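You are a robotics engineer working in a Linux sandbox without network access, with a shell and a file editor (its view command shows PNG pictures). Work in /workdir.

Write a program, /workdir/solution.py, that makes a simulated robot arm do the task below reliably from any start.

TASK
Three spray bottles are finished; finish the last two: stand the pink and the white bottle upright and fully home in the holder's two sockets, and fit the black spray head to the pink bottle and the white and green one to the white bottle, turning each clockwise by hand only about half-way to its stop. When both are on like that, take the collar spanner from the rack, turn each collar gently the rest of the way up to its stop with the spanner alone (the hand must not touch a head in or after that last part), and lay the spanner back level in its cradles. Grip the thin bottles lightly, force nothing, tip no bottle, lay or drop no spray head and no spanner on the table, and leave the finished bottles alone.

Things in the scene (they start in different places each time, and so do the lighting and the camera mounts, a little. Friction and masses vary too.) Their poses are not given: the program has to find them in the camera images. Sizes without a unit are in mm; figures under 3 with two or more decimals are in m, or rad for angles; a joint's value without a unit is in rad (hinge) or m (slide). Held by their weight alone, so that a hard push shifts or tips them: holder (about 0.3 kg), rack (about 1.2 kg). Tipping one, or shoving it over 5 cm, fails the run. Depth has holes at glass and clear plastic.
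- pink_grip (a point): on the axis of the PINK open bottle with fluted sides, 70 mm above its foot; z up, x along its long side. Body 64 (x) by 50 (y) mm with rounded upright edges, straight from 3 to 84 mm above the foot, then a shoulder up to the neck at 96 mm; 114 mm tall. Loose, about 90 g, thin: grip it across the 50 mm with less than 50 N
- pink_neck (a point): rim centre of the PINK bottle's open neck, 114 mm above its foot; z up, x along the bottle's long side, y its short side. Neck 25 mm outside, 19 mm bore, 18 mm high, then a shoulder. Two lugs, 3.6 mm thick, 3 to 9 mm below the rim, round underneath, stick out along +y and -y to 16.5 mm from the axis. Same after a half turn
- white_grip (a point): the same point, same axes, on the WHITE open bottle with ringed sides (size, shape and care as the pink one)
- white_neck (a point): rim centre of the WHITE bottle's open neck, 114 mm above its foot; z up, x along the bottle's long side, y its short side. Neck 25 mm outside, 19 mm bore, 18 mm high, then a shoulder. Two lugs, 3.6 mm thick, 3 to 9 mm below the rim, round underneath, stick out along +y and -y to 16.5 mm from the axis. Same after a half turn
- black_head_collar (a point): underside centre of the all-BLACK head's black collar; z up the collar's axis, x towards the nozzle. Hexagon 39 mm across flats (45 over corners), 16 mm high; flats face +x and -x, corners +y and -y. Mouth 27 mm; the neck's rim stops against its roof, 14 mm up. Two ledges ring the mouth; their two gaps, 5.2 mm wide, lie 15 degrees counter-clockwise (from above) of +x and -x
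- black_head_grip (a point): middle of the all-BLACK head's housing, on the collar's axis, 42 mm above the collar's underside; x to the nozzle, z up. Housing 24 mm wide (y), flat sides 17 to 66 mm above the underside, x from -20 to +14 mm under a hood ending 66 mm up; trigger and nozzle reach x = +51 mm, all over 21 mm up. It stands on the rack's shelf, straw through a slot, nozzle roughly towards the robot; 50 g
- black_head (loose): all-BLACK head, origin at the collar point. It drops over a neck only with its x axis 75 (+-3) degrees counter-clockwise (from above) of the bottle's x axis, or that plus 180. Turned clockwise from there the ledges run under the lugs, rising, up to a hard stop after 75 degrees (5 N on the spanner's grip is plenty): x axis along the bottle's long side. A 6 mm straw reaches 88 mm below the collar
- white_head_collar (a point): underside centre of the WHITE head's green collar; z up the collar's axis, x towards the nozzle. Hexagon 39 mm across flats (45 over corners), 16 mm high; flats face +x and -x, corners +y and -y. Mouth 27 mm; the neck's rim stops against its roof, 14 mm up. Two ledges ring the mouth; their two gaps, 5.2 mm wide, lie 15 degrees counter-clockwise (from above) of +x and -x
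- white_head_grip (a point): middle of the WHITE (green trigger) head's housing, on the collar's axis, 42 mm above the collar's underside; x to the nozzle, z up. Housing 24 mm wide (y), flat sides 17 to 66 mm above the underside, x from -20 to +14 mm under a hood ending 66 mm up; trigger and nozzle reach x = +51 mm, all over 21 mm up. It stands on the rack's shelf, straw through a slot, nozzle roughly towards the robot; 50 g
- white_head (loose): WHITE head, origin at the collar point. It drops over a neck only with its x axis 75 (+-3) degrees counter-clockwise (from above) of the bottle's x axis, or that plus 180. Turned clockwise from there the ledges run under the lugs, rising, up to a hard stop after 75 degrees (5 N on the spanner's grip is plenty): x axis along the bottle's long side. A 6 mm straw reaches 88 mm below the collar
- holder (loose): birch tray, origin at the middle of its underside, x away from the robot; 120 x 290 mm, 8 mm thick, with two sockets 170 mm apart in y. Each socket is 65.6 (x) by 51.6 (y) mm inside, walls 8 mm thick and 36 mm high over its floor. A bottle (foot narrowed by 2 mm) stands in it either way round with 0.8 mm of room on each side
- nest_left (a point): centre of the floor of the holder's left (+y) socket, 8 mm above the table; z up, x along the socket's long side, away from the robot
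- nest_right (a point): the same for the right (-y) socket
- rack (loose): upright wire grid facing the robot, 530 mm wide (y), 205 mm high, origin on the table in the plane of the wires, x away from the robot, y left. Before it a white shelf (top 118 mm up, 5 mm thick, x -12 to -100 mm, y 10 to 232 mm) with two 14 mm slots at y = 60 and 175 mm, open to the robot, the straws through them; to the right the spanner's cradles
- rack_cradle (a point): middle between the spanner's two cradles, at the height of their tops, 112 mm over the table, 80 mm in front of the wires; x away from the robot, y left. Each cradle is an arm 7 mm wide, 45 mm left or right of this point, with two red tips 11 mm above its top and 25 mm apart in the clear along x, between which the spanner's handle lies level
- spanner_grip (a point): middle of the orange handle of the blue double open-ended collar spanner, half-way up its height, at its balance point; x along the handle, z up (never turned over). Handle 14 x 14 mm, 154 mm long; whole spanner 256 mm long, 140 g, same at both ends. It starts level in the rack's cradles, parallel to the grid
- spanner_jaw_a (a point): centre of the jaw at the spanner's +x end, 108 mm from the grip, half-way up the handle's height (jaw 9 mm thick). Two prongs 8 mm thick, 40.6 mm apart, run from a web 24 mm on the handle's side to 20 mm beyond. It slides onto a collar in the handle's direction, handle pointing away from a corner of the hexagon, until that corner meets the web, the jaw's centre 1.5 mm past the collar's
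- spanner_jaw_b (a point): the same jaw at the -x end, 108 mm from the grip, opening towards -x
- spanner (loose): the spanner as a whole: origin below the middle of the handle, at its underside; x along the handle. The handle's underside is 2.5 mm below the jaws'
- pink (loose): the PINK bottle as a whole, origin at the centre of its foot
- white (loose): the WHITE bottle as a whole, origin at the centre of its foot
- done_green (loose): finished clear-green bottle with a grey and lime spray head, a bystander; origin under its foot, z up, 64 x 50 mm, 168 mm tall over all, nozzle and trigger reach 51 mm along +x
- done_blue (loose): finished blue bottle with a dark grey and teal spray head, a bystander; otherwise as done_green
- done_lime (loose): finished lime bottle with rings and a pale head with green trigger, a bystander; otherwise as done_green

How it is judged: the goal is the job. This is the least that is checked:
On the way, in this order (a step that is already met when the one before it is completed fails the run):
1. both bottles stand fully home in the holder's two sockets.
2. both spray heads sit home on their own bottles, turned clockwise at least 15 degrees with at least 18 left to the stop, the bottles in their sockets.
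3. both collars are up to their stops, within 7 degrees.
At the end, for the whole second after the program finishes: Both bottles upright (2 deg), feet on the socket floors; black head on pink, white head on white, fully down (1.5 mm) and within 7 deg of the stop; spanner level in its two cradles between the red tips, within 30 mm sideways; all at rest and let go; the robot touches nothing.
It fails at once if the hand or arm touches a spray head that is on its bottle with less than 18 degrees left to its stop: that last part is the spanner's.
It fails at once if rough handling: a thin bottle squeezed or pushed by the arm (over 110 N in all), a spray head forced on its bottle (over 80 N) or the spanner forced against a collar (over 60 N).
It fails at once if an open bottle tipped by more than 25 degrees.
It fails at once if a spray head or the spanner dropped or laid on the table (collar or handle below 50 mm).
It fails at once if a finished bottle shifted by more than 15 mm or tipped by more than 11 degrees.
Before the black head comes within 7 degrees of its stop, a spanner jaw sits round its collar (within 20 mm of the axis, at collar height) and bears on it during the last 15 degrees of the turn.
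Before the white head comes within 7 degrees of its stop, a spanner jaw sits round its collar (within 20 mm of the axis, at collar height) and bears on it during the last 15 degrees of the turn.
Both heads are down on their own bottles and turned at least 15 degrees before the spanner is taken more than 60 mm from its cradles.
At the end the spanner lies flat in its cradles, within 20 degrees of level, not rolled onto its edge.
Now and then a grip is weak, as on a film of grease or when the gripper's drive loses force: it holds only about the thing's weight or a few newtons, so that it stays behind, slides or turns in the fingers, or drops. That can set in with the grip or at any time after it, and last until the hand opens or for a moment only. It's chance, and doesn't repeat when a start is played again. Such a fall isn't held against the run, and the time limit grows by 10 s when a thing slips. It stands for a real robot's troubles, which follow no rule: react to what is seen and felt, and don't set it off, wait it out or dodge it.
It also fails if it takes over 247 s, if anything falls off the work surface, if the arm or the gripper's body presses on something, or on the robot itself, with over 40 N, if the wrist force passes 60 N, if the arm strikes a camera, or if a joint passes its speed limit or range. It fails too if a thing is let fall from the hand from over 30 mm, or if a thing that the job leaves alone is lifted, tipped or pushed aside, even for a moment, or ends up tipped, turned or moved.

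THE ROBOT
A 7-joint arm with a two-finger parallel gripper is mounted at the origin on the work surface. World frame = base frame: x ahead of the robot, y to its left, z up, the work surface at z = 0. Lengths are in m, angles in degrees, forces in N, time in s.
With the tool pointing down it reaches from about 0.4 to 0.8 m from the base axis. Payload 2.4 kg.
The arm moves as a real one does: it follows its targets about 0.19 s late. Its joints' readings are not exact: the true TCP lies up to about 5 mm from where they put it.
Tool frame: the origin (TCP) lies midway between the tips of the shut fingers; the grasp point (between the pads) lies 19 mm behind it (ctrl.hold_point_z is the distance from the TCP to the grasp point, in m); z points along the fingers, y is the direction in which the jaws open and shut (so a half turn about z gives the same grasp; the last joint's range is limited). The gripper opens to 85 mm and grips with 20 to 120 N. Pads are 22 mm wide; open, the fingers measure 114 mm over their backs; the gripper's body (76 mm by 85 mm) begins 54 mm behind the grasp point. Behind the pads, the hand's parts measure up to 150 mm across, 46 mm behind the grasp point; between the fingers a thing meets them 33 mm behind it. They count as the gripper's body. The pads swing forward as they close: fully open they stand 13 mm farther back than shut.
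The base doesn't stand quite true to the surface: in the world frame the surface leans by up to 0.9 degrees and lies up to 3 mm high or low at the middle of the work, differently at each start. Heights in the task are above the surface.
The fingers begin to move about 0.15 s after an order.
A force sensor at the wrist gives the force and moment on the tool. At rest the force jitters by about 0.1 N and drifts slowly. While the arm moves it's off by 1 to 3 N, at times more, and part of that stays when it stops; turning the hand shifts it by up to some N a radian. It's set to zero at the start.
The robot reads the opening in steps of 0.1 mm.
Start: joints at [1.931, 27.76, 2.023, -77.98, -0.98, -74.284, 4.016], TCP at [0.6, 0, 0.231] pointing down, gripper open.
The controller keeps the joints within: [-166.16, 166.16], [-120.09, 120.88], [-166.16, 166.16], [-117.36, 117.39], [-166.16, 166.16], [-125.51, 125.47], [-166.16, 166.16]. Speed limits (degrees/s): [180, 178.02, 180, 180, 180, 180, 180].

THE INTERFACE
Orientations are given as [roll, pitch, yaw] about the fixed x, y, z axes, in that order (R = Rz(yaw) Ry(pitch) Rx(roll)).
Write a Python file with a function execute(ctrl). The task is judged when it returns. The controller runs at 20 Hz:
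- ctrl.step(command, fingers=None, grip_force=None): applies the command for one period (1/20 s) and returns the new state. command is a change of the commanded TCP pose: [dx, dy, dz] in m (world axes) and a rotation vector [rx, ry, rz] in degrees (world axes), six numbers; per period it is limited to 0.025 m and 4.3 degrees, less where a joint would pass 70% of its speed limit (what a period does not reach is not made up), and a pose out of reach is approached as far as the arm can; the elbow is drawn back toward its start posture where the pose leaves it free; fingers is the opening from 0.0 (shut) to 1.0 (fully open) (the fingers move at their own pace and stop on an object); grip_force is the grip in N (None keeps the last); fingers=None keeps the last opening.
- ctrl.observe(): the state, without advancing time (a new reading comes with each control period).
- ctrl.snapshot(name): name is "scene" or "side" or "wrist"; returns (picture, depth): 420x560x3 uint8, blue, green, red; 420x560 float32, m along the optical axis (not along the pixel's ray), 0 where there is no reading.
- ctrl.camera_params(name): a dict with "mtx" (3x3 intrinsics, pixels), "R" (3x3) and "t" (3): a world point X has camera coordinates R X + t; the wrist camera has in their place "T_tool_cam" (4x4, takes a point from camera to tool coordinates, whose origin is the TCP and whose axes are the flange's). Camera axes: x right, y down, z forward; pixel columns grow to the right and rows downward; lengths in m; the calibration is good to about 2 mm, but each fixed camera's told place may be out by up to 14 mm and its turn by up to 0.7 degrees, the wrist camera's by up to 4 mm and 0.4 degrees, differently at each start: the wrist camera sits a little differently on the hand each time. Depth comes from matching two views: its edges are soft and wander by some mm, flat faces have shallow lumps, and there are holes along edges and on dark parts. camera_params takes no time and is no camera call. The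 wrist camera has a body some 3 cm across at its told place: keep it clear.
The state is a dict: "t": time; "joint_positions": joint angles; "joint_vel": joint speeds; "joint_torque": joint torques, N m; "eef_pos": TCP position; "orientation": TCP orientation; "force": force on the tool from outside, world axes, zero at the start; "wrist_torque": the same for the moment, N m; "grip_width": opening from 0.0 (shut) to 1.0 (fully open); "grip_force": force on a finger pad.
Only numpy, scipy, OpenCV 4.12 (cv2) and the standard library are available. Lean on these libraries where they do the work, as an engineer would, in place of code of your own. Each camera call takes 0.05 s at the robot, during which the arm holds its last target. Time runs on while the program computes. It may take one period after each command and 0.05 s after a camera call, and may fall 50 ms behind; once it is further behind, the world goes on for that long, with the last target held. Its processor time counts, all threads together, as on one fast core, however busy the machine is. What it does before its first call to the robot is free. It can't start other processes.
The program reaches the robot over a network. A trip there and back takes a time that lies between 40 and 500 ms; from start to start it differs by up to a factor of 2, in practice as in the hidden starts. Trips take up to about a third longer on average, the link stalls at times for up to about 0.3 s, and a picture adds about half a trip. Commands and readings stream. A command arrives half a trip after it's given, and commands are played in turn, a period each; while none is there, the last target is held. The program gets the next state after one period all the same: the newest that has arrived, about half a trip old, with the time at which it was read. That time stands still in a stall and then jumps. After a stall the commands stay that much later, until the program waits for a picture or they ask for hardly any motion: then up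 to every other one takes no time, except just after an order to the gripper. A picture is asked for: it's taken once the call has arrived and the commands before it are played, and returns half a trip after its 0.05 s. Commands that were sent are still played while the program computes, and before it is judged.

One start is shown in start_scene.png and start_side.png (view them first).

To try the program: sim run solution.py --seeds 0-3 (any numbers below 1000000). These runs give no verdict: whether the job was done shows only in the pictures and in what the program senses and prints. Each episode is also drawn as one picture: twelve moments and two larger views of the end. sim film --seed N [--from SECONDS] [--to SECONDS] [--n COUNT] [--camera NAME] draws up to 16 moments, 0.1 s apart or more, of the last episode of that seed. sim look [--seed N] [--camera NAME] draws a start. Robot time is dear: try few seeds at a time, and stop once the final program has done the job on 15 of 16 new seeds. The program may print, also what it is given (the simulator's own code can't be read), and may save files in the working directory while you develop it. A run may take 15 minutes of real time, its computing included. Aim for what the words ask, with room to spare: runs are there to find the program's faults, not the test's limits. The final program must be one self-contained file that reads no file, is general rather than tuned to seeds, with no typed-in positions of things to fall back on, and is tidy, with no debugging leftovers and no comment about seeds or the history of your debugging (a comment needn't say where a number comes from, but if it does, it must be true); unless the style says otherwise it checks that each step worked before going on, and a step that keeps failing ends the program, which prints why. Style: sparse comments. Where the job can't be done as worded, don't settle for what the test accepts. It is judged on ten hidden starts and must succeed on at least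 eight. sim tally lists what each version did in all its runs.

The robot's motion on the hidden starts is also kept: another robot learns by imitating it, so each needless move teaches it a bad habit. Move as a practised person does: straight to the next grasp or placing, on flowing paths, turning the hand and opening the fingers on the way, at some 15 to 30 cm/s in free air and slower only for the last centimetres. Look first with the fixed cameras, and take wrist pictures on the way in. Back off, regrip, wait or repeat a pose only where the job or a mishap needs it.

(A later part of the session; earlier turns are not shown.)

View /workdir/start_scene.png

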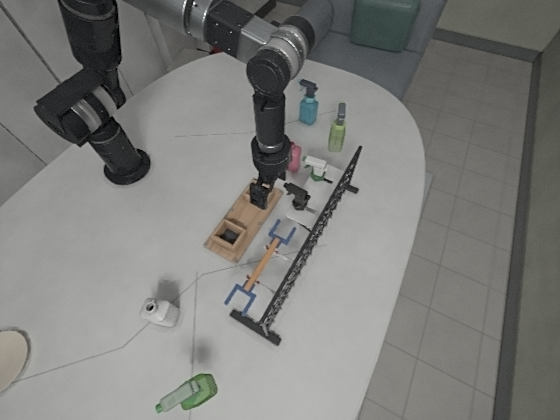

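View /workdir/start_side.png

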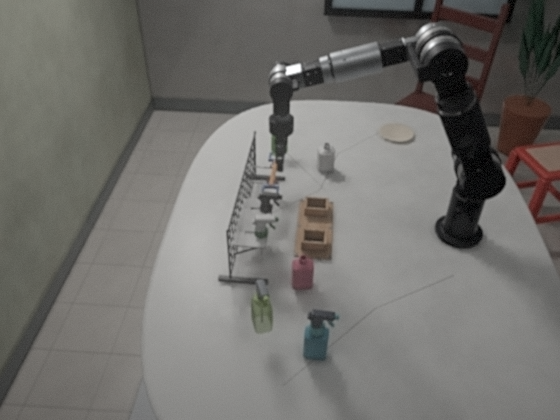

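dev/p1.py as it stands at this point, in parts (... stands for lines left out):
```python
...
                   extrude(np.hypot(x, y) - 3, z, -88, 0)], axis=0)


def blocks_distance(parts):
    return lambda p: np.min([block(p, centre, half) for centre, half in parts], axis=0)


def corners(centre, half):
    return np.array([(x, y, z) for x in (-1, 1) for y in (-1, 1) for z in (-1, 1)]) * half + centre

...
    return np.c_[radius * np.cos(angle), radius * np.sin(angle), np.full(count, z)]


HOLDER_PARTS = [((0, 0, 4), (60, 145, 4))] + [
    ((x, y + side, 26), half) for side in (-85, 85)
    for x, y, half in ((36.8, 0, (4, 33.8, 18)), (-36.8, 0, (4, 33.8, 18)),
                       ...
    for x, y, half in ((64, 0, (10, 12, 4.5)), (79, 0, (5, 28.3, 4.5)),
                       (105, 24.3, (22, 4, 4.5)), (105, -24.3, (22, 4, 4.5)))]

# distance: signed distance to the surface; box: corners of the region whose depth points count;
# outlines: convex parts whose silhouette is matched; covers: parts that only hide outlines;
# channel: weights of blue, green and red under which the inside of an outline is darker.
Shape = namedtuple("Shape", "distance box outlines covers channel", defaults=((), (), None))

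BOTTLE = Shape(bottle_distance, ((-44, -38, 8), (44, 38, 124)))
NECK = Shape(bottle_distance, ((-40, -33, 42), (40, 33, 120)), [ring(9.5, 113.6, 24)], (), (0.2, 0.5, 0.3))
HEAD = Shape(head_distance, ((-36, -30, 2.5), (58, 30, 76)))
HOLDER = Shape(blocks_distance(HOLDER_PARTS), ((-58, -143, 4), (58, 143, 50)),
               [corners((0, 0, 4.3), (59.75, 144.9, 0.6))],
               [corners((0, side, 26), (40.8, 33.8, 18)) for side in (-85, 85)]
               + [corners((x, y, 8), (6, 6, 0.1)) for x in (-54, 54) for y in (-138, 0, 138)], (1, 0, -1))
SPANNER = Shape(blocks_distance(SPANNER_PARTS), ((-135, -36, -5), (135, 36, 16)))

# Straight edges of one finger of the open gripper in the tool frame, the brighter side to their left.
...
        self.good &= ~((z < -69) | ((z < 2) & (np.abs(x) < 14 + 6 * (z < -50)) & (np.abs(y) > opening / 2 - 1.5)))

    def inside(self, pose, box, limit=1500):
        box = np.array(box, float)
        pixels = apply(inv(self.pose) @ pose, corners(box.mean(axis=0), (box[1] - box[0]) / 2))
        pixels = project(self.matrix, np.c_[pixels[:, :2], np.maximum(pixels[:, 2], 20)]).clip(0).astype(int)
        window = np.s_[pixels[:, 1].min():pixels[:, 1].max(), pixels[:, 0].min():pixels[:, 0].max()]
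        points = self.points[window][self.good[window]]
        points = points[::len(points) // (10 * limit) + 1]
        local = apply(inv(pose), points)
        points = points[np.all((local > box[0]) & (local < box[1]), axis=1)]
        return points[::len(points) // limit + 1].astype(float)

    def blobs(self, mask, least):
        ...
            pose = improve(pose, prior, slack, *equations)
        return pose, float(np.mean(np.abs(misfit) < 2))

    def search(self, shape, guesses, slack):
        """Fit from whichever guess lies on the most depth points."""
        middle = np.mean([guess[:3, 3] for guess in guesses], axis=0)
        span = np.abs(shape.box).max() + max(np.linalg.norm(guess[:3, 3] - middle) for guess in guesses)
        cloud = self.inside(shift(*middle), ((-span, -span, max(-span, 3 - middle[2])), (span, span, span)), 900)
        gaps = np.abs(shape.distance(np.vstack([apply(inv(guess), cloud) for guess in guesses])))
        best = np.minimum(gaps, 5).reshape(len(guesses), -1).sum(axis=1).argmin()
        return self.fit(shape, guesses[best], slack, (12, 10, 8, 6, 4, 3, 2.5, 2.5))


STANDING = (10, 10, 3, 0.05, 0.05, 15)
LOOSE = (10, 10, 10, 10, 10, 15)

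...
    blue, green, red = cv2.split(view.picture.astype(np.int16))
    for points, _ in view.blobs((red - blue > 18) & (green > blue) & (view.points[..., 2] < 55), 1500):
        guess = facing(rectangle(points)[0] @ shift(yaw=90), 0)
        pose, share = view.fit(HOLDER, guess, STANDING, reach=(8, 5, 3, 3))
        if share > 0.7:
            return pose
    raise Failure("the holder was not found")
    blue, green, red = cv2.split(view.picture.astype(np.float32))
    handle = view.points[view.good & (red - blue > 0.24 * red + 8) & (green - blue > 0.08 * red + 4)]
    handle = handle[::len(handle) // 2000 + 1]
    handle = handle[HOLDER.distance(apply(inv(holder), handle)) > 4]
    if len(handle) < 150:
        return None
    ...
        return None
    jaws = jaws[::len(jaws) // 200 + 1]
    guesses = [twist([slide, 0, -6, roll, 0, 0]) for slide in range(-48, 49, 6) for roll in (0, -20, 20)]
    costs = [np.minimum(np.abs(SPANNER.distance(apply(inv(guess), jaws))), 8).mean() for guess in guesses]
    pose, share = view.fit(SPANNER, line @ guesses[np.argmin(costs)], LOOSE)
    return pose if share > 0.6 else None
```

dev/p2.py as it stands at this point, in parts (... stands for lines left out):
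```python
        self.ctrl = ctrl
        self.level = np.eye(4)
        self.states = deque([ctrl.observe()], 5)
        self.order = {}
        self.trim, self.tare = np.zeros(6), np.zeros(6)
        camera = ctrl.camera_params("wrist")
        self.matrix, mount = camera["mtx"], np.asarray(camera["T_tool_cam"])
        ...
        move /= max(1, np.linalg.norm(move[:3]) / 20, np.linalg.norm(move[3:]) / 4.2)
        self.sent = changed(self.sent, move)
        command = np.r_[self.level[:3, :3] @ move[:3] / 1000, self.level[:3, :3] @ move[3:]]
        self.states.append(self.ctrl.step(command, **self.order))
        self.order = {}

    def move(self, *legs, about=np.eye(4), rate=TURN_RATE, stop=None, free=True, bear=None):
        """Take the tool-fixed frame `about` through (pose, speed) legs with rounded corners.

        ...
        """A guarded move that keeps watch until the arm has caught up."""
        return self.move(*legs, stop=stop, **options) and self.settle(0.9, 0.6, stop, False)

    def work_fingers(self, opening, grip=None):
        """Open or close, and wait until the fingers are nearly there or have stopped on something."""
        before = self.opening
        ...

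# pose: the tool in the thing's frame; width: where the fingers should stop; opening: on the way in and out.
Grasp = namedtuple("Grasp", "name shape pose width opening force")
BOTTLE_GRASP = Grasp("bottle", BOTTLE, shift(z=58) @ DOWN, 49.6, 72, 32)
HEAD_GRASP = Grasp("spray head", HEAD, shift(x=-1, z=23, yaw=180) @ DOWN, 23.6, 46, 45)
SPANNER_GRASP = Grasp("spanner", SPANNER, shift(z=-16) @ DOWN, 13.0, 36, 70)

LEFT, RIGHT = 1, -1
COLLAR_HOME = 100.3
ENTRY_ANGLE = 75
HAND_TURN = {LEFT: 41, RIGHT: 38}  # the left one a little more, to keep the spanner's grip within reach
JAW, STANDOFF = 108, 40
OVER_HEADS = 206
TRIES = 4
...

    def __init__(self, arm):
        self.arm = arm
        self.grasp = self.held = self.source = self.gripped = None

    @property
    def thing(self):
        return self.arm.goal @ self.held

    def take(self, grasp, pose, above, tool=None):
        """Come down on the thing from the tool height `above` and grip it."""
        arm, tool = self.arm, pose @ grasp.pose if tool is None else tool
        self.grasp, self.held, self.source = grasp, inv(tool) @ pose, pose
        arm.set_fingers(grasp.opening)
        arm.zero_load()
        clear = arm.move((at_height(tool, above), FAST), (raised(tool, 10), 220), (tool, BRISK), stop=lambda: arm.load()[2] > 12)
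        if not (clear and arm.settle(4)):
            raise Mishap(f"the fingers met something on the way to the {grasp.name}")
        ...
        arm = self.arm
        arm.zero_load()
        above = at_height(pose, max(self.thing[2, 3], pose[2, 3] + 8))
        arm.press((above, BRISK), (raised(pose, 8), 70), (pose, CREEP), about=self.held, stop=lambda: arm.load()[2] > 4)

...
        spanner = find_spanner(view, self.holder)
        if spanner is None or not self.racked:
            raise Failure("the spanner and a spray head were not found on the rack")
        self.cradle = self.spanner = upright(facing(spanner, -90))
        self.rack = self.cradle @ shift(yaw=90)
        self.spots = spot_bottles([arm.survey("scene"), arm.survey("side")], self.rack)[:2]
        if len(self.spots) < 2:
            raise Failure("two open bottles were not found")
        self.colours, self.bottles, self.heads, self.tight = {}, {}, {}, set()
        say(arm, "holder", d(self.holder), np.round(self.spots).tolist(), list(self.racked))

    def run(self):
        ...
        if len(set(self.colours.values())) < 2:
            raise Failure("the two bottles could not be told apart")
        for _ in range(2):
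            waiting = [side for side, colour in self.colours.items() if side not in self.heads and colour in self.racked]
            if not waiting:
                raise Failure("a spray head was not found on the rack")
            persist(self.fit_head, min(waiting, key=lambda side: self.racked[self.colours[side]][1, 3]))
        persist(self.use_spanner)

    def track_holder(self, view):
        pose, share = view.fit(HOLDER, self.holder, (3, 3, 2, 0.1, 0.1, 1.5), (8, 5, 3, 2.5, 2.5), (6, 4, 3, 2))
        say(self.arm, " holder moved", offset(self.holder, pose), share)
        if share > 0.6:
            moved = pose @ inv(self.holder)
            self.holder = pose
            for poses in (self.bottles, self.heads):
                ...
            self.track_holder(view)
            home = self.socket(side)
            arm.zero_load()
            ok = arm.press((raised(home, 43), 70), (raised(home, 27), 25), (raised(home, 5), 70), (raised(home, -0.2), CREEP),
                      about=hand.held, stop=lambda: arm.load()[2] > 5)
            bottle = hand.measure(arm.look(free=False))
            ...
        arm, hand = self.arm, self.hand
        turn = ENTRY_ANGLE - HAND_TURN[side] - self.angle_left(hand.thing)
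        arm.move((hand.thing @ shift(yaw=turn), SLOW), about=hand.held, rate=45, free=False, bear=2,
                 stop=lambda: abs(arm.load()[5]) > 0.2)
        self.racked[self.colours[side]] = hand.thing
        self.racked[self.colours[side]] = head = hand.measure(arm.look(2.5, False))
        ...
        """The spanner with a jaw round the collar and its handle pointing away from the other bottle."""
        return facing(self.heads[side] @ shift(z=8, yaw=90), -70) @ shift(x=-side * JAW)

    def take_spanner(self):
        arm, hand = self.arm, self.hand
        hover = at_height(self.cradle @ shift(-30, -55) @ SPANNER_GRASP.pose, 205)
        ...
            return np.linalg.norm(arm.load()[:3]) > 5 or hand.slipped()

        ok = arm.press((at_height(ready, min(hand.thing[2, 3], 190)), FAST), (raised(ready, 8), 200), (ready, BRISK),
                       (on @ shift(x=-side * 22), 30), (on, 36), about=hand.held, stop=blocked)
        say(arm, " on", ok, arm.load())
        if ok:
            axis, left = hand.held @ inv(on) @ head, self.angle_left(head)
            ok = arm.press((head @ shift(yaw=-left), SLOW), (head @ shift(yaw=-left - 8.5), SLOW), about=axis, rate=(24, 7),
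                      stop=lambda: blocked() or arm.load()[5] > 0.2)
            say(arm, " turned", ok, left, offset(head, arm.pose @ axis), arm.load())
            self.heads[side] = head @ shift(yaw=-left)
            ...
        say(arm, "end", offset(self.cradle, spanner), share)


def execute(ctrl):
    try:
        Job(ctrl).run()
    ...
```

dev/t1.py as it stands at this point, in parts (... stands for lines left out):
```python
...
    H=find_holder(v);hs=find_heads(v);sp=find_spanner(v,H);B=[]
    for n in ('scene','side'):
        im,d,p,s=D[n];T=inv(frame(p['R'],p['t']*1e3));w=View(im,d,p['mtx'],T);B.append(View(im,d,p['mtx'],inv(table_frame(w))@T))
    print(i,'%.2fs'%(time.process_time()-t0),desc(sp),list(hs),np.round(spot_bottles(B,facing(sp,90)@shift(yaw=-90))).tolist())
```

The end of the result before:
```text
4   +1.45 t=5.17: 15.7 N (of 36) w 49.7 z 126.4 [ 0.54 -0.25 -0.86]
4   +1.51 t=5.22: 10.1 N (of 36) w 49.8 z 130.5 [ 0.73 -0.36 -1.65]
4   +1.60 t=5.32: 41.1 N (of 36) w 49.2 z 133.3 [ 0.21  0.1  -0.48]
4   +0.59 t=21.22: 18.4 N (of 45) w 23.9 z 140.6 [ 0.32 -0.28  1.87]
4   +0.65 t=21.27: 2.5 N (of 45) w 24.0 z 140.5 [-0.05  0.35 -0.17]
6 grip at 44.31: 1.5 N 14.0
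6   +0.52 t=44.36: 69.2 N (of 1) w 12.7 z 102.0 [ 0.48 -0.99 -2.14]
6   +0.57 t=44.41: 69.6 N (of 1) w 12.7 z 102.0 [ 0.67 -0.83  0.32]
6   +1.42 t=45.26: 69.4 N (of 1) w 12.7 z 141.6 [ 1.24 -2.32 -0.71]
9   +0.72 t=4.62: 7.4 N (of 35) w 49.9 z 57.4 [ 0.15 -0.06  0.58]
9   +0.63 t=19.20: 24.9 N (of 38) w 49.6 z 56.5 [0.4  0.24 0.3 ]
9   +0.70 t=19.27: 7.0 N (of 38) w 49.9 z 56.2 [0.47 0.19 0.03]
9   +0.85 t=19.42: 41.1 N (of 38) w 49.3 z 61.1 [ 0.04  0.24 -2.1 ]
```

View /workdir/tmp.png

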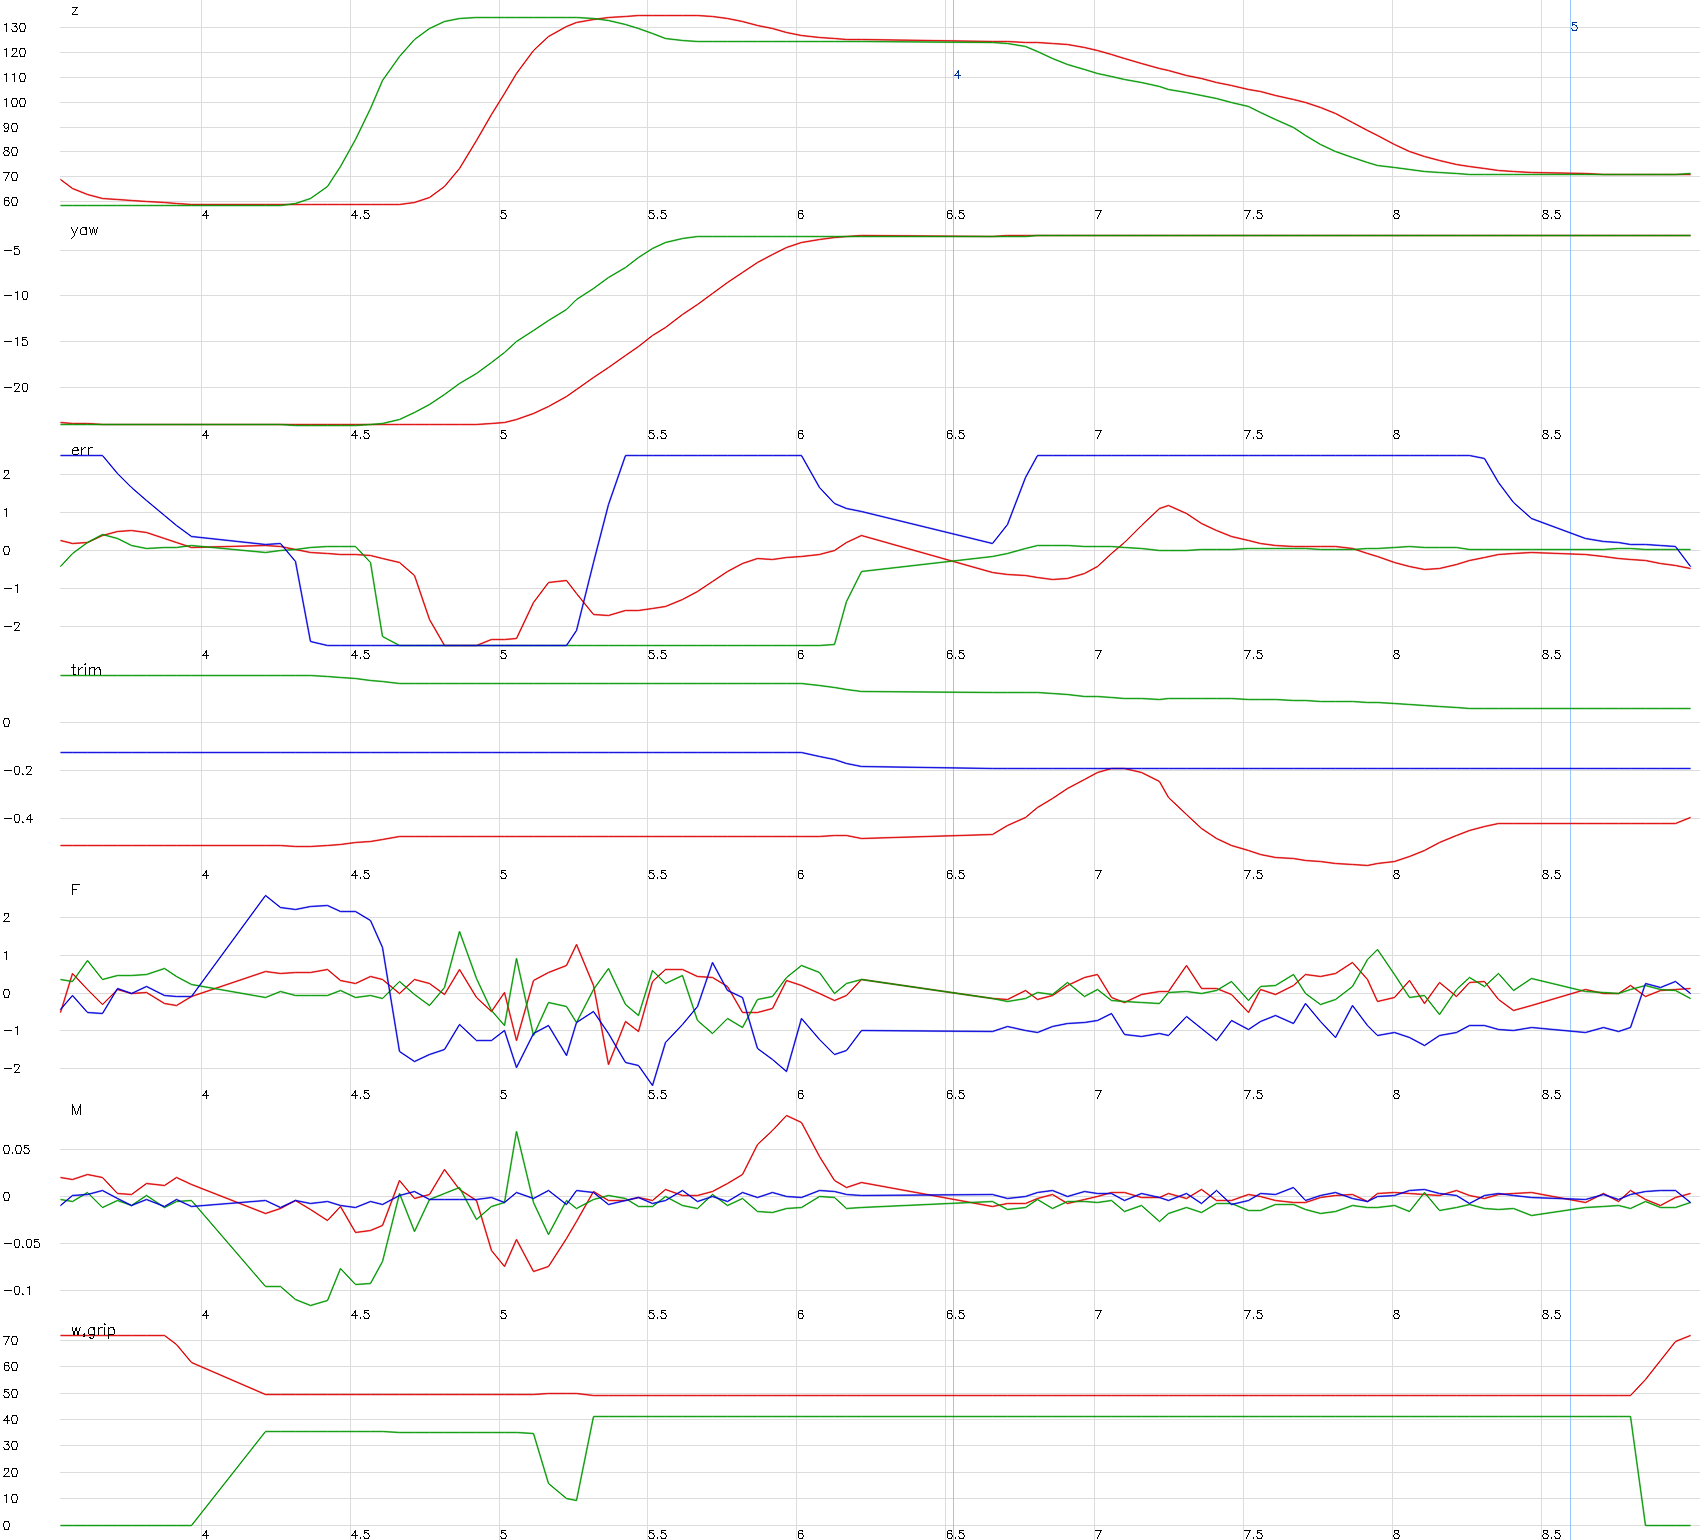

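```bash
cd /workdir; python3 - <<'E'
s=open('dev/p1.py').read()
a=s.index("def blocks_distance");b=s.index("def corners")
s=s[:a]+'''def holder_distance(p):
    walls = np.abs(block(np.abs(p[:, :2]), (0, 85), (36.8, 29.8), 0.1)) - 4
    return np.minimum(block(p, (0, 0, 4), (60, 145, 4)), extrude(walls, p[:, 2], 4, 44))


def spanner_distance(p):
    p = np.abs(p)
    return np.min([block(p, 0, (77, 7, 7)), block(p, (64, 0, 0), (10, 12, 4.5)),
                   block(p, (79, 0, 0), (5, 28.3, 4.5)), block(p, (105, 24.3, 0), (22, 4, 4.5))], axis=0)


'''+s[b:]
s=s.replace("""    walls = np.abs(block(np.abs(p[:, :2]), (0, 85), (36.8, 29.8), 0.1)) - 4
""","""    walls = np.abs(np.maximum(np.abs(p[:, 0]) - 36.8, np.abs(np.abs(p[:, 1]) - 85) - 29.8)) - 4
""")
a=s.index("HOLDER_PARTS = ");b=s.index("# distance: signed")
s=s[:a]+s[b:]
s=s.replace("blocks_distance(HOLDER_PARTS)","holder_distance").replace("blocks_distance(SPANNER_PARTS)","spanner_distance")
s=s.replace("""        cloud = self.inside(shift(*middle), ((-span, -span, max(-span, 3 - middle[2])), (span, span, span)), 900)
""","""        top = span if shape is not HOLDER else shape.box[1][2]
        cloud = self.inside(shift(*middle), ((-span, -span, max(-span, 4 - middle[2])), (span, span, top)), 900)
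""") if 0 else s
a=s.index("    def search");b=s.index("STANDING =")
s=s[:a]+'''    def search(self, shape, guesses, slack):
        """Fit from whichever guess lies on the most depth points."""
        extent = np.vstack([apply(guess, corners(*shape.box)) for guess in guesses])
        low, high = np.maximum(extent.min(axis=0), (-np.inf, -np.inf, 4)), extent.max(axis=0)
        cloud = self.inside(np.eye(4), ((low + high) / 2, (high - low) / 2), 700)
        gaps = np.abs(shape.distance(np.vstack([apply(inv(guess), cloud) for guess in guesses])))
        best = np.minimum(gaps, 5).reshape(len(guesses), -1).sum(axis=1).argmin()
        return self.fit(shape, guesses[best], slack, (12, 10, 8, 6, 4, 3, 2.5, 2.5), (6, 4, 3, 2))


'''+s[b:]
s=s.replace("""        box = np.array(box, float)
        pixels = apply(inv(self.pose) @ pose, corners(box.mean(axis=0), (box[1] - box[0]) / 2))
""","""        pixels = apply(inv(self.pose) @ pose, corners(*box))
""").replace("""        local = apply(inv(pose), points)
        points = points[np.all((local > box[0]) & (local < box[1]), axis=1)]
""","""        points = points[np.all(np.abs(apply(inv(pose), points) - box[0]) < box[1], axis=1)]
""")
for o,n in (("((-44, -38, 8), (44, 38, 124))","((0, 0, 66), (44, 38, 58))"),("((-40, -33, 42), (40, 33, 120))","((0, 0, 81), (40, 33, 39))"),("((-36, -30, 2.5), (58, 30, 76))","((11, 0, 39.5), (47, 30, 37))"),("((-58, -143, 4), (58, 143, 50))","((0, 0, 27), (58, 143, 23))"),("((-135, -36, -5), (135, 36, 16))","((0, 0, 5.5), (135, 36, 10.5))"),("box: corners of the region","box: centre and half size of the region")):
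    assert o in s; s=s.replace(o,n)
s=s.replace("""        pose, share = view.fit(HOLDER, guess, STANDING, reach=(8, 5, 3, 3))
        if share > 0.7:""","""        pose, share = view.search(HOLDER, [guess @ shift(x, y) for x in (-4, 0, 4) for y in range(-36, 37, 4)], STANDING)
        if share > 0.9:""")
s=s.replace("HOLDER.distance(","holder_distance(").replace("SPANNER.distance(","spanner_distance(")
open('dev/p1.py','w').write(s)

s=open('dev/p2.py').read()
a=s.index("    def move(self");b=s.index("    def work_fingers")
s=s[:a]+'''    def move(self, *legs, about=np.eye(4), rate=TURN_RATE, stop=None, touch=None, free=True, bear=None):
        """Take the tool-fixed frame `about` through (pose, speed) legs with rounded corners.

        Returns False after braking if `stop` trips, or after drawing back if `touch` does.
        With `bear`, gives way upward so as to press down with about that force.
        """
        start = self.goal @ about
        knots = np.array([np.zeros(6)] + [change(start, pose) for pose, _ in legs])
        lengths, turns = np.linalg.norm(np.diff(knots, axis=0).reshape(-1, 2, 3), axis=2).T
        times = np.cumsum([0, *np.maximum(lengths / [speed for _, speed in legs], turns / rate)])
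        window = np.hanning(9)[1:-1]
        clock = np.arange(-5, times[-1] / PERIOD + 7) * PERIOD
        path = [np.convolve(np.interp(clock, times, column), window / window.sum(), "valid") for column in knots.T]
        lift = 0.0
        for point in np.transpose(path):
            if bear is not None:
                lift = np.clip(lift + 0.008 * (self.load()[2] - bear), -0.3, 1.5)
            self.step(raised(changed(start, point), lift) @ inv(about), free)
            if touch is not None and touch():
                return self.draw_back()
            if stop is not None and stop():
                return self.brake()
        return True

    def brake(self):
        pace = change(self.trail[-2], self.goal)
        for share in (0.6, 0.3, 0.1):
            self.step(changed(self.goal, share * pace), False)
        return False

    def draw_back(self):
        """Call back the motion still under way, to just short of where the arm was last read."""
        ahead = change(self.pose, self.goal)
        target = changed(self.pose, -ahead * min(1, 1 / np.linalg.norm(ahead * LEVER)))
        while np.linalg.norm(change(self.sent, changed(target, self.trim))) > 0.01:
            self.step(target, False)
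        return False

    def settle(self, within, limit=1.0, touch=None, free=True):
        for _ in range(round(limit / PERIOD)):
            if np.linalg.norm(change(self.pose, self.goal) * LEVER) < within:
                break
            self.step(self.goal, free)
            if touch is not None and touch():
                return self.draw_back()
        return True

    def press(self, *legs, touch, **options):
        """A guarded move that keeps watch until the arm has caught up."""
        return self.move(*legs, touch=touch, **options) and self.settle(0.9, 0.6, touch, False)

'''+s[b:]
s=s.replace("""        self.states.append(self.ctrl.step(command, **self.order))
""","""        self.states.append(self.ctrl.step(command, **self.order))
        self.least_grip = min(self.least_grip, self.states[-1]["grip_force"])
""").replace("""        self.order = {}
        self.trim,""","""        self.order, self.least_grip = {}, 0.0
        self.trim,""")
s=s.replace("49.6, 72, 32)","49.6, 72, 24)").replace("23.6, 46, 45)","23.6, 46, 28)").replace("13.0, 36, 70)","13.0, 36, 60)")
a=s.index("    def take(self");b=s.index("class Job")
s=s[:a]+'''    def take(self, grasp, pose, above=None, tool=None):
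        """Grip the thing, coming down on it from the tool height `above`."""
        arm, tool = self.arm, pose @ grasp.pose if tool is None else tool
        self.grasp, self.held, self.source, self.seat = grasp, inv(tool) @ pose, pose, inv(pose) @ tool
        arm.set_fingers(grasp.opening)
        arm.zero_load()
        legs = [] if above is None else [(at_height(tool, above), FAST), (raised(tool, 10), 220)]
        if not arm.move(*legs, (tool, BRISK), touch=lambda: arm.load()[2] > 12):
            raise Mishap(f"the fingers met something on the way to the {grasp.name}")
        arm.settle(4)
        arm.work_fingers(0, grasp.force)
        self.gripped, arm.least_grip = arm.opening, np.inf
        say(arm, " grip", arm.opening, arm.states[-1]["grip_force"])
        if abs(arm.opening - grasp.width) > 2.5:
            self.give_up("was missed")

    def release(self):
        self.arm.work_fingers(self.grasp.opening)

    def give_up(self, reason):
        self.release()
        raise Mishap(f"the {self.grasp.name} {reason}")

    def slipped(self):
        return abs(self.arm.opening - self.gripped) > 2.5

    def weak(self):
        return all(state["grip_force"] < 0.65 * self.grasp.force for state in list(self.arm.states)[-2:])

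    def faltered(self):
        """Whether the grip has been weak since the thing was last measured."""
        return self.arm.least_grip < 0.65 * self.grasp.force

    def insecure(self):
        moved = offset(self.seat, inv(self.held))
        return self.weak() or np.linalg.norm(moved[:3]) > 8 or np.linalg.norm(moved[3:]) > 6

    def measure(self, view):
        """Find the thing in the fingers afresh and return its pose."""
        arm, shape, expected = self.arm, self.grasp.shape, view.tool @ self.held
        pose, share = view.fit(shape, expected, IN_HAND)
        if arm.opening > 6 and (share < 0.8 or self.slipped() or np.abs(offset(expected, pose)).max() > 3):
            guesses = [view.tool @ twist([0, 0, -19, 0, pitch, 0]) @ shift(z=19 + slide) @ inv(self.seat)
                       for slide in range(-14, 50, 7) for pitch in range(-42, 43, 7)]
            pose, share = max((pose, share), view.search(shape, guesses, (8, 1, 8, 1, 8, 2)), key=lambda fit: fit[1])
        say(self.arm, " in hand", offset(expected, pose), share, self.arm.states[-1]["force"], self.arm.states[-1]["grip_force"], self.arm.opening)
        pads = np.array([(x, 0, z) for x in (-10, 0, 10) for z in range(-36, 1, 4)])
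        if arm.opening < 6 or share < 0.6 or shape.distance(apply(inv(pose) @ view.tool, pads)).min() > 10:
            self.give_up("slipped out of the fingers")
        self.held, self.gripped, arm.least_grip = inv(view.tool) @ pose, arm.opening, np.inf
        return pose

    def carry(self, *legs):
        """Carry the thing through the legs; return a picture taken at their end, the thing measured in it.

        If the grip gives just after the lift, the thing is put back and gripped anew.
        """
        arm, route = self.arm, [(self.thing, BRISK), *legs]

        def near_source(reach):
            return self.source is not None and np.linalg.norm(change(arm.pose @ self.held, self.source)[:2]) < reach

        for _ in range(TRIES):
            if arm.move(*legs, about=self.held, stop=lambda: self.slipped() or (self.weak() and near_source(12))):
                view = arm.look()
                self.measure(view)
                self.source = None
                return view
            if arm.opening < 6:
                self.give_up("slipped out of the fingers")
            planned = self.thing
            self.measure(arm.look(4))
            if near_source(70) and self.insecure():
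                say(arm, "Mishap regrip")
                self.set_down(self.source)
                self.regrip(self.source)
                legs = route[1:]
            else:
                gaps = [np.linalg.norm(change(planned, pose)[:3]) for pose, _ in route]
                detours = [gaps[k] + gaps[k + 1] - np.linalg.norm(change(route[k][0], route[k + 1][0])[:3])
                           for k in range(len(route) - 1)]
                legs = [(planned, BRISK), *route[np.argmin(detours) + 1:]]
        raise Failure(f"the {self.grasp.name} keeps slipping")

    def set_down(self, pose):
        arm = self.arm
        arm.zero_load()
        above = at_height(pose, max(self.thing[2, 3], pose[2, 3] + 8))
        arm.press((above, BRISK), (raised(pose, 20), BRISK), (raised(pose, 6), SLOW), (pose, CREEP), about=self.held,
                  touch=lambda: arm.load()[2] > 4)

    def regrip(self, pose):
        self.release()
        self.take(self.grasp, pose, tool=pose @ self.seat)


'''+s[b:]
s=s.replace("self.source = self.gripped = None","self.seat = self.source = self.gripped = None")
s=s.replace("stop=lambda: arm.load()","touch=lambda: arm.load()").replace("stop=lambda: abs(arm","touch=lambda: abs(arm").replace("stop=blocked","touch=blocked").replace("stop=lambda: blocked","touch=lambda: blocked")
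s=s.replace("(raised(home, 43), 70), (raised(home, 27), 25)","(raised(home, 43), 65), (raised(home, 29), 20)")
s=s.replace("""        pose, share = view.fit(HOLDER, self.holder, (3, 3, 2, 0.1, 0.1, 1.5), (8, 5, 3, 2.5, 2.5), (6, 4, 3, 2))
""","""        slack = (3, 3, 2, 0.1, 0.1, 1.5)
        pose, share = view.fit(HOLDER, self.holder, slack, (8, 5, 3, 2.5, 2.5), (6, 4, 3, 2))
        if share < 0.93 or np.abs(offset(self.holder, pose)).max() > 2.5:
            nearby = [pose @ shift(x, y) for x in range(-15, 16, 5) for y in range(-15, 16, 5)]
            pose, share = view.search(HOLDER, nearby, slack)
""").replace("""        if share > 0.6:
            moved""","""        if share > 0.8:
            moved""")
s=s.replace("""        self.spots = spot_bottles(""","""        if len(self.racked) == 1:
            (colour, head), = self.racked.items()
            _, y, z = offset(self.rack, head)[:3]
            other = self.rack @ shift(0, y + (SLOT_PITCH if y < 255 else -SLOT_PITCH), z, 180)
            self.racked["white" if colour == "pink" else "pink"] = other
        self.spots = spot_bottles(""")
s=s.replace("""if side not in self.heads and colour in self.racked]
            if not waiting:
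                raise Failure("a spray head was not found on the rack")
""","""if side not in self.heads]
""").replace("[side for side, colour in self.colours.items() if","[side for side in self.colours if").replace("JAW, STANDOFF","SLOT_PITCH = 115\nJAW, STANDOFF",1)
s=s.replace("self.cradle = self.spanner = ","self.cradle = ")
a=s.index("    def take_spanner");b=s.index("def execute")
s=s[:a]+'''    def is_cradled(self, spanner):
        x, y, z, _, _, yaw = offset(self.cradle, facing(spanner, -90))
        return abs(x) < 12 and abs(y) < 7 and abs(z) < 2.5 and abs(yaw) < 6 and tilt_of(spanner) < 4

    def take_spanner(self):
        arm = self.arm
        hover = at_height(self.cradle @ shift(-30, -55) @ SPANNER_GRASP.pose, 205)
        arm.move(*arch(arm.goal, hover, 188, 200, (0.2,)))
        view = arm.look()
        spanner, share = view.fit(SPANNER, self.cradle, STANDING)
        say(arm, "spanner", offset(self.cradle, spanner), share)
        if share < 0.7:
            raise Failure("the spanner is not in its cradles")
        self.track_holder(view)
        self.track_head(view, RIGHT)
        self.hand.take(SPANNER_GRASP, spanner, 150)

    def cross(self, legs, end):
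        """Follow the legs off a collar, then carry the spanner over the heads to the end."""
        hand = self.hand
        if legs and hand.faltered():
            hand.carry(*legs)
            legs = []
        return hand.carry(*legs, *arch(legs[-1][0] if legs else hand.thing, end, OVER_HEADS - 6, OVER_HEADS + 4, (0.12,)))

    def approach_collar(self, side, legs):
        hand, ready = self.hand, self.on_collar(side) @ shift(x=-side * STANDOFF)
        if side == LEFT:
            view = self.cross(legs, at_height(ready @ shift(88, -55), OVER_HEADS))
            self.track_holder(view)
            self.track_head(view, side)
        elif hand.source is not None:
            hand.carry(*arch(hand.thing, raised(ready, 28), 152, 158, (0.2, 0.75)))
        else:
            self.cross(legs, at_height(ready, OVER_HEADS))

    def turn_collar(self, side):
        """Slide a jaw onto the collar and turn it to its stop; return the legs that lead off it."""
        arm, hand = self.arm, self.hand
        head, on = self.heads[side], self.on_collar(side)
        ready = on @ shift(x=-side * STANDOFF)

        def blocked():
            return np.linalg.norm(arm.load()[:3]) > 5 or hand.slipped()

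        arm.zero_load()
        arm.move((at_height(ready, min(hand.thing[2, 3], 192)), FAST), (raised(ready, 8), 200), (ready, BRISK),
                 (on @ shift(x=-side * 22), 30), (on, 36), about=hand.held, touch=blocked) if 0 else None
        ok = arm.press((at_height(ready, min(hand.thing[2, 3], 192)), FAST), (raised(ready, 8), 200), (ready, BRISK),
                       (on @ shift(x=-side * 22), 30), (on, 36), about=hand.held, touch=blocked)
        say(arm, " on", ok, arm.load())
        if not ok:
            return [(at_height(ready, hand.thing[2, 3]), SLOW)]
        axis, left = hand.held @ inv(on) @ head, self.angle_left(head)
        ok = arm.press((head @ shift(yaw=-left), SLOW), (head @ shift(yaw=-left - 8), SLOW), about=axis, rate=(24, 8),
                  touch=lambda: blocked() or arm.load()[5] > 0.25)
        say(arm, " turned", ok, left, offset(head, arm.pose @ axis), arm.load())
        self.heads[side] = head @ shift(yaw=-left)
        self.tight.add(side)
        on = arm.goal @ axis @ shift(yaw=4) @ inv(axis) @ hand.held
        return [(on, 25), (on @ shift(x=-side * 30), 70), (raised(on @ shift(x=-side * 46), 12), BRISK)]

    def lower_spanner(self):
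        arm, cradle = self.arm, self.cradle
        arm.zero_load()
        ok = arm.press((raised(cradle, 55), FAST), (raised(cradle, 24), 200), (raised(cradle, 6), 55), (raised(cradle, 0.3), CREEP),
                  about=self.hand.held, touch=lambda: arm.load()[2] > 5)
        say(arm, " laid", ok, arm.load())

    def retrieve_spanner(self):
        """Find a spanner that got away and, unless it lies in its cradles, put it there."""
        arm, hand = self.arm, self.hand
        arm.move((at_height(upright(arm.goal) @ DOWN, 290), FAST))
        spanner = find_spanner(arm.look(), self.holder)
        if spanner is None:
            spanner = find_spanner(arm.survey("scene"), self.holder)
        if spanner is None:
            raise Failure("the spanner is lost")
        if self.is_cradled(spanner):
            return
        arm.move((at_height(upright(facing(spanner, -70)) @ DOWN, 230), FAST))
        view = arm.look()
        self.track_holder(view)
        spanner = find_spanner(view, self.holder)
        if spanner is None or abs(spanner[2, 1]) > 0.45:
            raise Failure("the spanner lies where it cannot be gripped")
        spanner = facing(spanner, -70)
        say(arm, " retrieve", d(spanner))
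        tool = spanner @ SPANNER_GRASP.pose
        beside = view.inside(upright(spanner), ((0, 0, 0), (14, 32, 60)))
        beside = beside[np.abs(apply(inv(spanner), beside)[:, 1]) > 13]
        floor = np.percentile(beside[:, 2], 90) if len(beside) else 0
        hand.take(SPANNER_GRASP, spanner, 190, tool @ shift(z=min(0, tool[2, 3] - floor - 3)))
        hand.carry((raised(spanner, 40), SLOW), *arch(raised(spanner, 40), at_height(self.cradle, OVER_HEADS), 230, 230))
        self.lower_spanner()
        hand.release()

    def tighten(self):
        hand, legs = self.hand, []
        self.take_spanner()
        for _ in range(3 * TRIES):
            side = next((side for side in (RIGHT, LEFT) if side not in self.tight), None)
            if side is not None:
                self.approach_collar(side, legs)
                legs = []
                if hand.insecure():
                    say(self.arm, "Mishap spanner regrip")
                    self.cross([], at_height(self.cradle, OVER_HEADS))
                    self.lower_spanner()
                    hand.regrip(self.cradle)
                    continue
                legs = self.turn_collar(side)
                if side in self.tight:
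                    continue
            view = self.cross(legs, self.holder @ shift(85, 20, 235, -90))
            legs = []
            self.track_holder(view)
            self.tight = {side for side in (RIGHT, LEFT) if self.track_head(view, side)} & self.tight
            if len(self.tight) == 2:
                self.checked = True
                self.lower_spanner()
                hand.release()
                return
        raise Failure("a collar does not come up to its stop")

    def use_spanner(self):
        arm = self.arm
        if self.hand.grasp is SPANNER_GRASP:
            self.retrieve_spanner()
        if not self.checked:
            self.tighten()
        arm.move((raised(arm.goal, 60), FAST))
        spanner, share = arm.look(4).fit(SPANNER, self.cradle, LOOSE)
        say(arm, "end", offset(self.cradle, spanner), share)
        if share < 0.7 or not self.is_cradled(spanner):
            raise Mishap("the spanner does not lie level in its cradles")


'''+s[b:]
s=s.replace("""        arm.move((at_height(ready, min(hand.thing[2, 3], 192)), FAST), (raised(ready, 8), 200), (ready, BRISK),
                 (on @ shift(x=-side * 22), 30), (on, 36), about=hand.held, touch=blocked) if 0 else None
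""","")
s=s.replace("self.tight = {}, {}, {}, set()","self.tight = {}, {}, {}, set()\n        self.checked = False")
open('dev/p2.py','w').write(s)
s=open('dev/t1.py').read()
s=s.replace("desc(sp),list(hs)","desc(H),offset(H,v.fit(HOLDER,H,STANDING)[0]).round(2),round(v.fit(HOLDER,H,STANDING)[1],2),[offset(facing(sp,90)@shift(yaw=-90),h)[[0,1]].round() for h in hs.values()]").replace(",np.round(spot_bottles(B,facing(sp,90)@shift(yaw=-90))).tolist()","")
open('dev/t1.py','w').write(s)
E
OMP_NUM_THREADS=1 python3 dev/t1.py
```

```text
0 0.08s [491.9 -10.2   0.2   0.   -4.1] [ 0.01  0.04  0.03 -0.01  0.04 -0.03] 0.98 [array([ -2., 201.])]
1 0.07s [488.3  29.8  -0.    0.    4.6] [ 0.03  0.03 -0.   -0.    0.02 -0.01] 0.97 [array([  1., 202.])]
2 0.07s [482.7  -9.1   0.1   0.   -3.3] [-0.03 -0.01 -0.01 -0.    0.02  0.  ] 0.98 [array([ -5., 200.])]
3 0.07s [479.2 -12.2   0.1   0.    1.2] [-0.01  0.05 -0.01 -0.01  0.04 -0.01] 0.97 [array([ -0., 199.])]
4 0.07s [499.7   4.4   0.3   0.   -3.5] [-0.    0.04  0.   -0.    0.03  0.  ] 0.98 [array([ -1., 197.])]
5 0.07s [496.8  22.1   0.1   0.   -1.5] [ 0.   -0.03  0.01  0.01  0.    0.02] 0.98 [array([ -3., 200.])]
6 0.07s [490.5  -6.5  -0.1   0.   -0.7] [-0.01  0.03  0.    0.    0.02  0.  ] 0.99 [array([  2., 203.])]
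7 0.07s [491.8  27.5   0.2   0.   -2.2] [-0.01 -0.01 -0.03 -0.01  0.04  0.01] 0.99 [array([  1., 197.])]
8 0.07s [484.4  32.   -0.    0.    3.2] [ 0.03 -0.    0.03  0.02  0.02 -0.01] 0.97 [array([  3., 200.])]
9 0.07s [498.2  -9.8  -0.1   0.    3. ] [-0.02  0.04 -0.04  0.01  0.01 -0.02] 0.97 [array([  3., 198.])]
10 0.07s [499.3 -14.6   0.    0.   -2.6] [ 0.01 -0.01  0.01  0.01  0.02 -0.05] 0.98 [array([  6., 198.]), array([  7., 312.])]
11 0.07s [480.1   3.8   0.1   0.   -4. ] [ 0.   -0.05  0.03 -0.    0.02  0.05] 0.99 [array([ -0., 199.])]
12 0.07s [482.2  29.6   0.    0.   -2.4] [-0.02  0.05 -0.04 -0.01  0.02 -0.03] 0.98 [array([ -2., 197.])]
13 0.07s [497.4  24.2  -0.1   0.   -1.8] [-0.03  0.02 -0.01  0.    0.01  0.01] 0.98 [array([  1., 205.])]
14 0.07s [496.2  -5.4  -0.1   0.    3.8] [-0.01 -0.02 -0.02  0.02  0.02 -0.03] 0.98 [array([  0., 200.])]
15 0.07s [493.   22.2   0.    0.   -3.8] [ 0.03 -0.07  0.02  0.    0.01  0.  ] 0.98 [array([  4., 203.])]
16 0.07s [490.8  -1.1  -0.1   0.   -0.8] [-0.01 -0.03 -0.03  0.01  0.02 -0.02] 0.97 [array([ -2., 204.]), array([ -3., 315.])]
17 0.07s [497.9 -17.5  -0.1   0.   -0.7] [-0.01 -0.1  -0.01 -0.01  0.02 -0.  ] 0.99 [array([ -4., 199.])]
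18 0.08s [486.3  16.2  -0.1   0.   -3.4] [ 0.    0.05  0.03  0.02  0.01 -0.  ] 0.97 [array([ -0., 199.])]
19 0.07s [487.6  29.2   0.1   0.   -3.7] [ 0.03  0.01 -0.    0.01  0.01  0.01] 0.97 [array([  4., 200.])]
20 0.07s [484.3   0.7  -0.1   0.    0.6] [-0.02 -0.02  0.   -0.    0.    0.01] 0.98 [array([ -5., 205.]), array([ -9., 320.])]
21 0.07s [495.6   9.4  -0.    0.   -3.2] [ 0.02 -0.02  0.06 -0.    0.02  0.01] 0.98 [array([  1., 204.])]
22 0.07s [486.3 -15.3  -0.1   0.    1.9] [-0.03  0.03 -0.   -0.    0.02  0.02] 0.97 [array([  5., 204.])]
23 0.07s [493.6  11.5  -0.1   0.   -3.1] [-0.01 -0.05  0.    0.    0.02 -0.01] 0.97 [array([  2., 199.])]
24 0.07s [484.7  -3.   -0.    0.    0.6] [-0.03  0.04  0.01 -0.    0.01  0.02] 0.97 [array([  1., 202.])]
25 0.07s [480.3 -27.2  -0.    0.   -0.7] [ 0.03 -0.04  0.05  0.01  0.02 -0.02] 0.98 [array([ -1., 198.]), array([ -7., 299.])]
26 0.07s [489.3 -13.   -0.2   0.    2.4] [-0.01  0.02 -0.03  0.    0.    0.01] 0.98 [array([  3., 196.])]
27 0.07s [494.4  -7.5   0.1   0.   -1.3] [-0.02  0.05  0.02 -0.    0.02 -0.01] 0.98 [array([ -2., 202.])]
28 0.07s [497.1  25.8  -0.    0.   -3.8] [-0.01 -0.01 -0.01  0.    0.01 -0.  ] 0.98 [array([ -2., 200.])]
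29 0.07s [478.1   3.4  -0.1   0.   -1.7] [-0.02 -0.03  0.01 -0.    0.02 -0.02] 0.97 [array([  1., 202.]), array([  1., 307.])]
30 0.07s [482.8  -1.6  -0.1   0.    1.3] [ 0.01  0.03 -0.    0.    0.01 -0.02] 0.98 [array([  2., 197.])]
31 0.07s [498.6 -23.   -0.1   0.    0.2] [-0.    0.03  0.01 -0.    0.02 -0.01] 0.98 [array([  4., 203.]), array([  4., 305.])]
32 0.07s [481.2   7.4  -0.1   0.   -1.2] [-0.   -0.   -0.    0.01  0.   -0.  ] 0.98 [array([ -1., 203.])]
33 0.07s [487.8   7.8   0.2   0.   -1.9] [ 0.01 -0.02  0.01  0.    0.03 -0.  ] 0.98 [array([ -3., 206.])]
34 0.07s [476.8  25.1  -0.    0.    1.9] [-0.02 -0.05  0.02  0.    0.02  0.01] 0.98 [array([  1., 205.])]
35 0.07s [484.9   0.7  -0.1   0.    4.6] [-0.01 -0.03 -0.05 -0.   -0.02  0.01] 0.97 [array([ -3., 314.]), array([ -1., 199.])]
```

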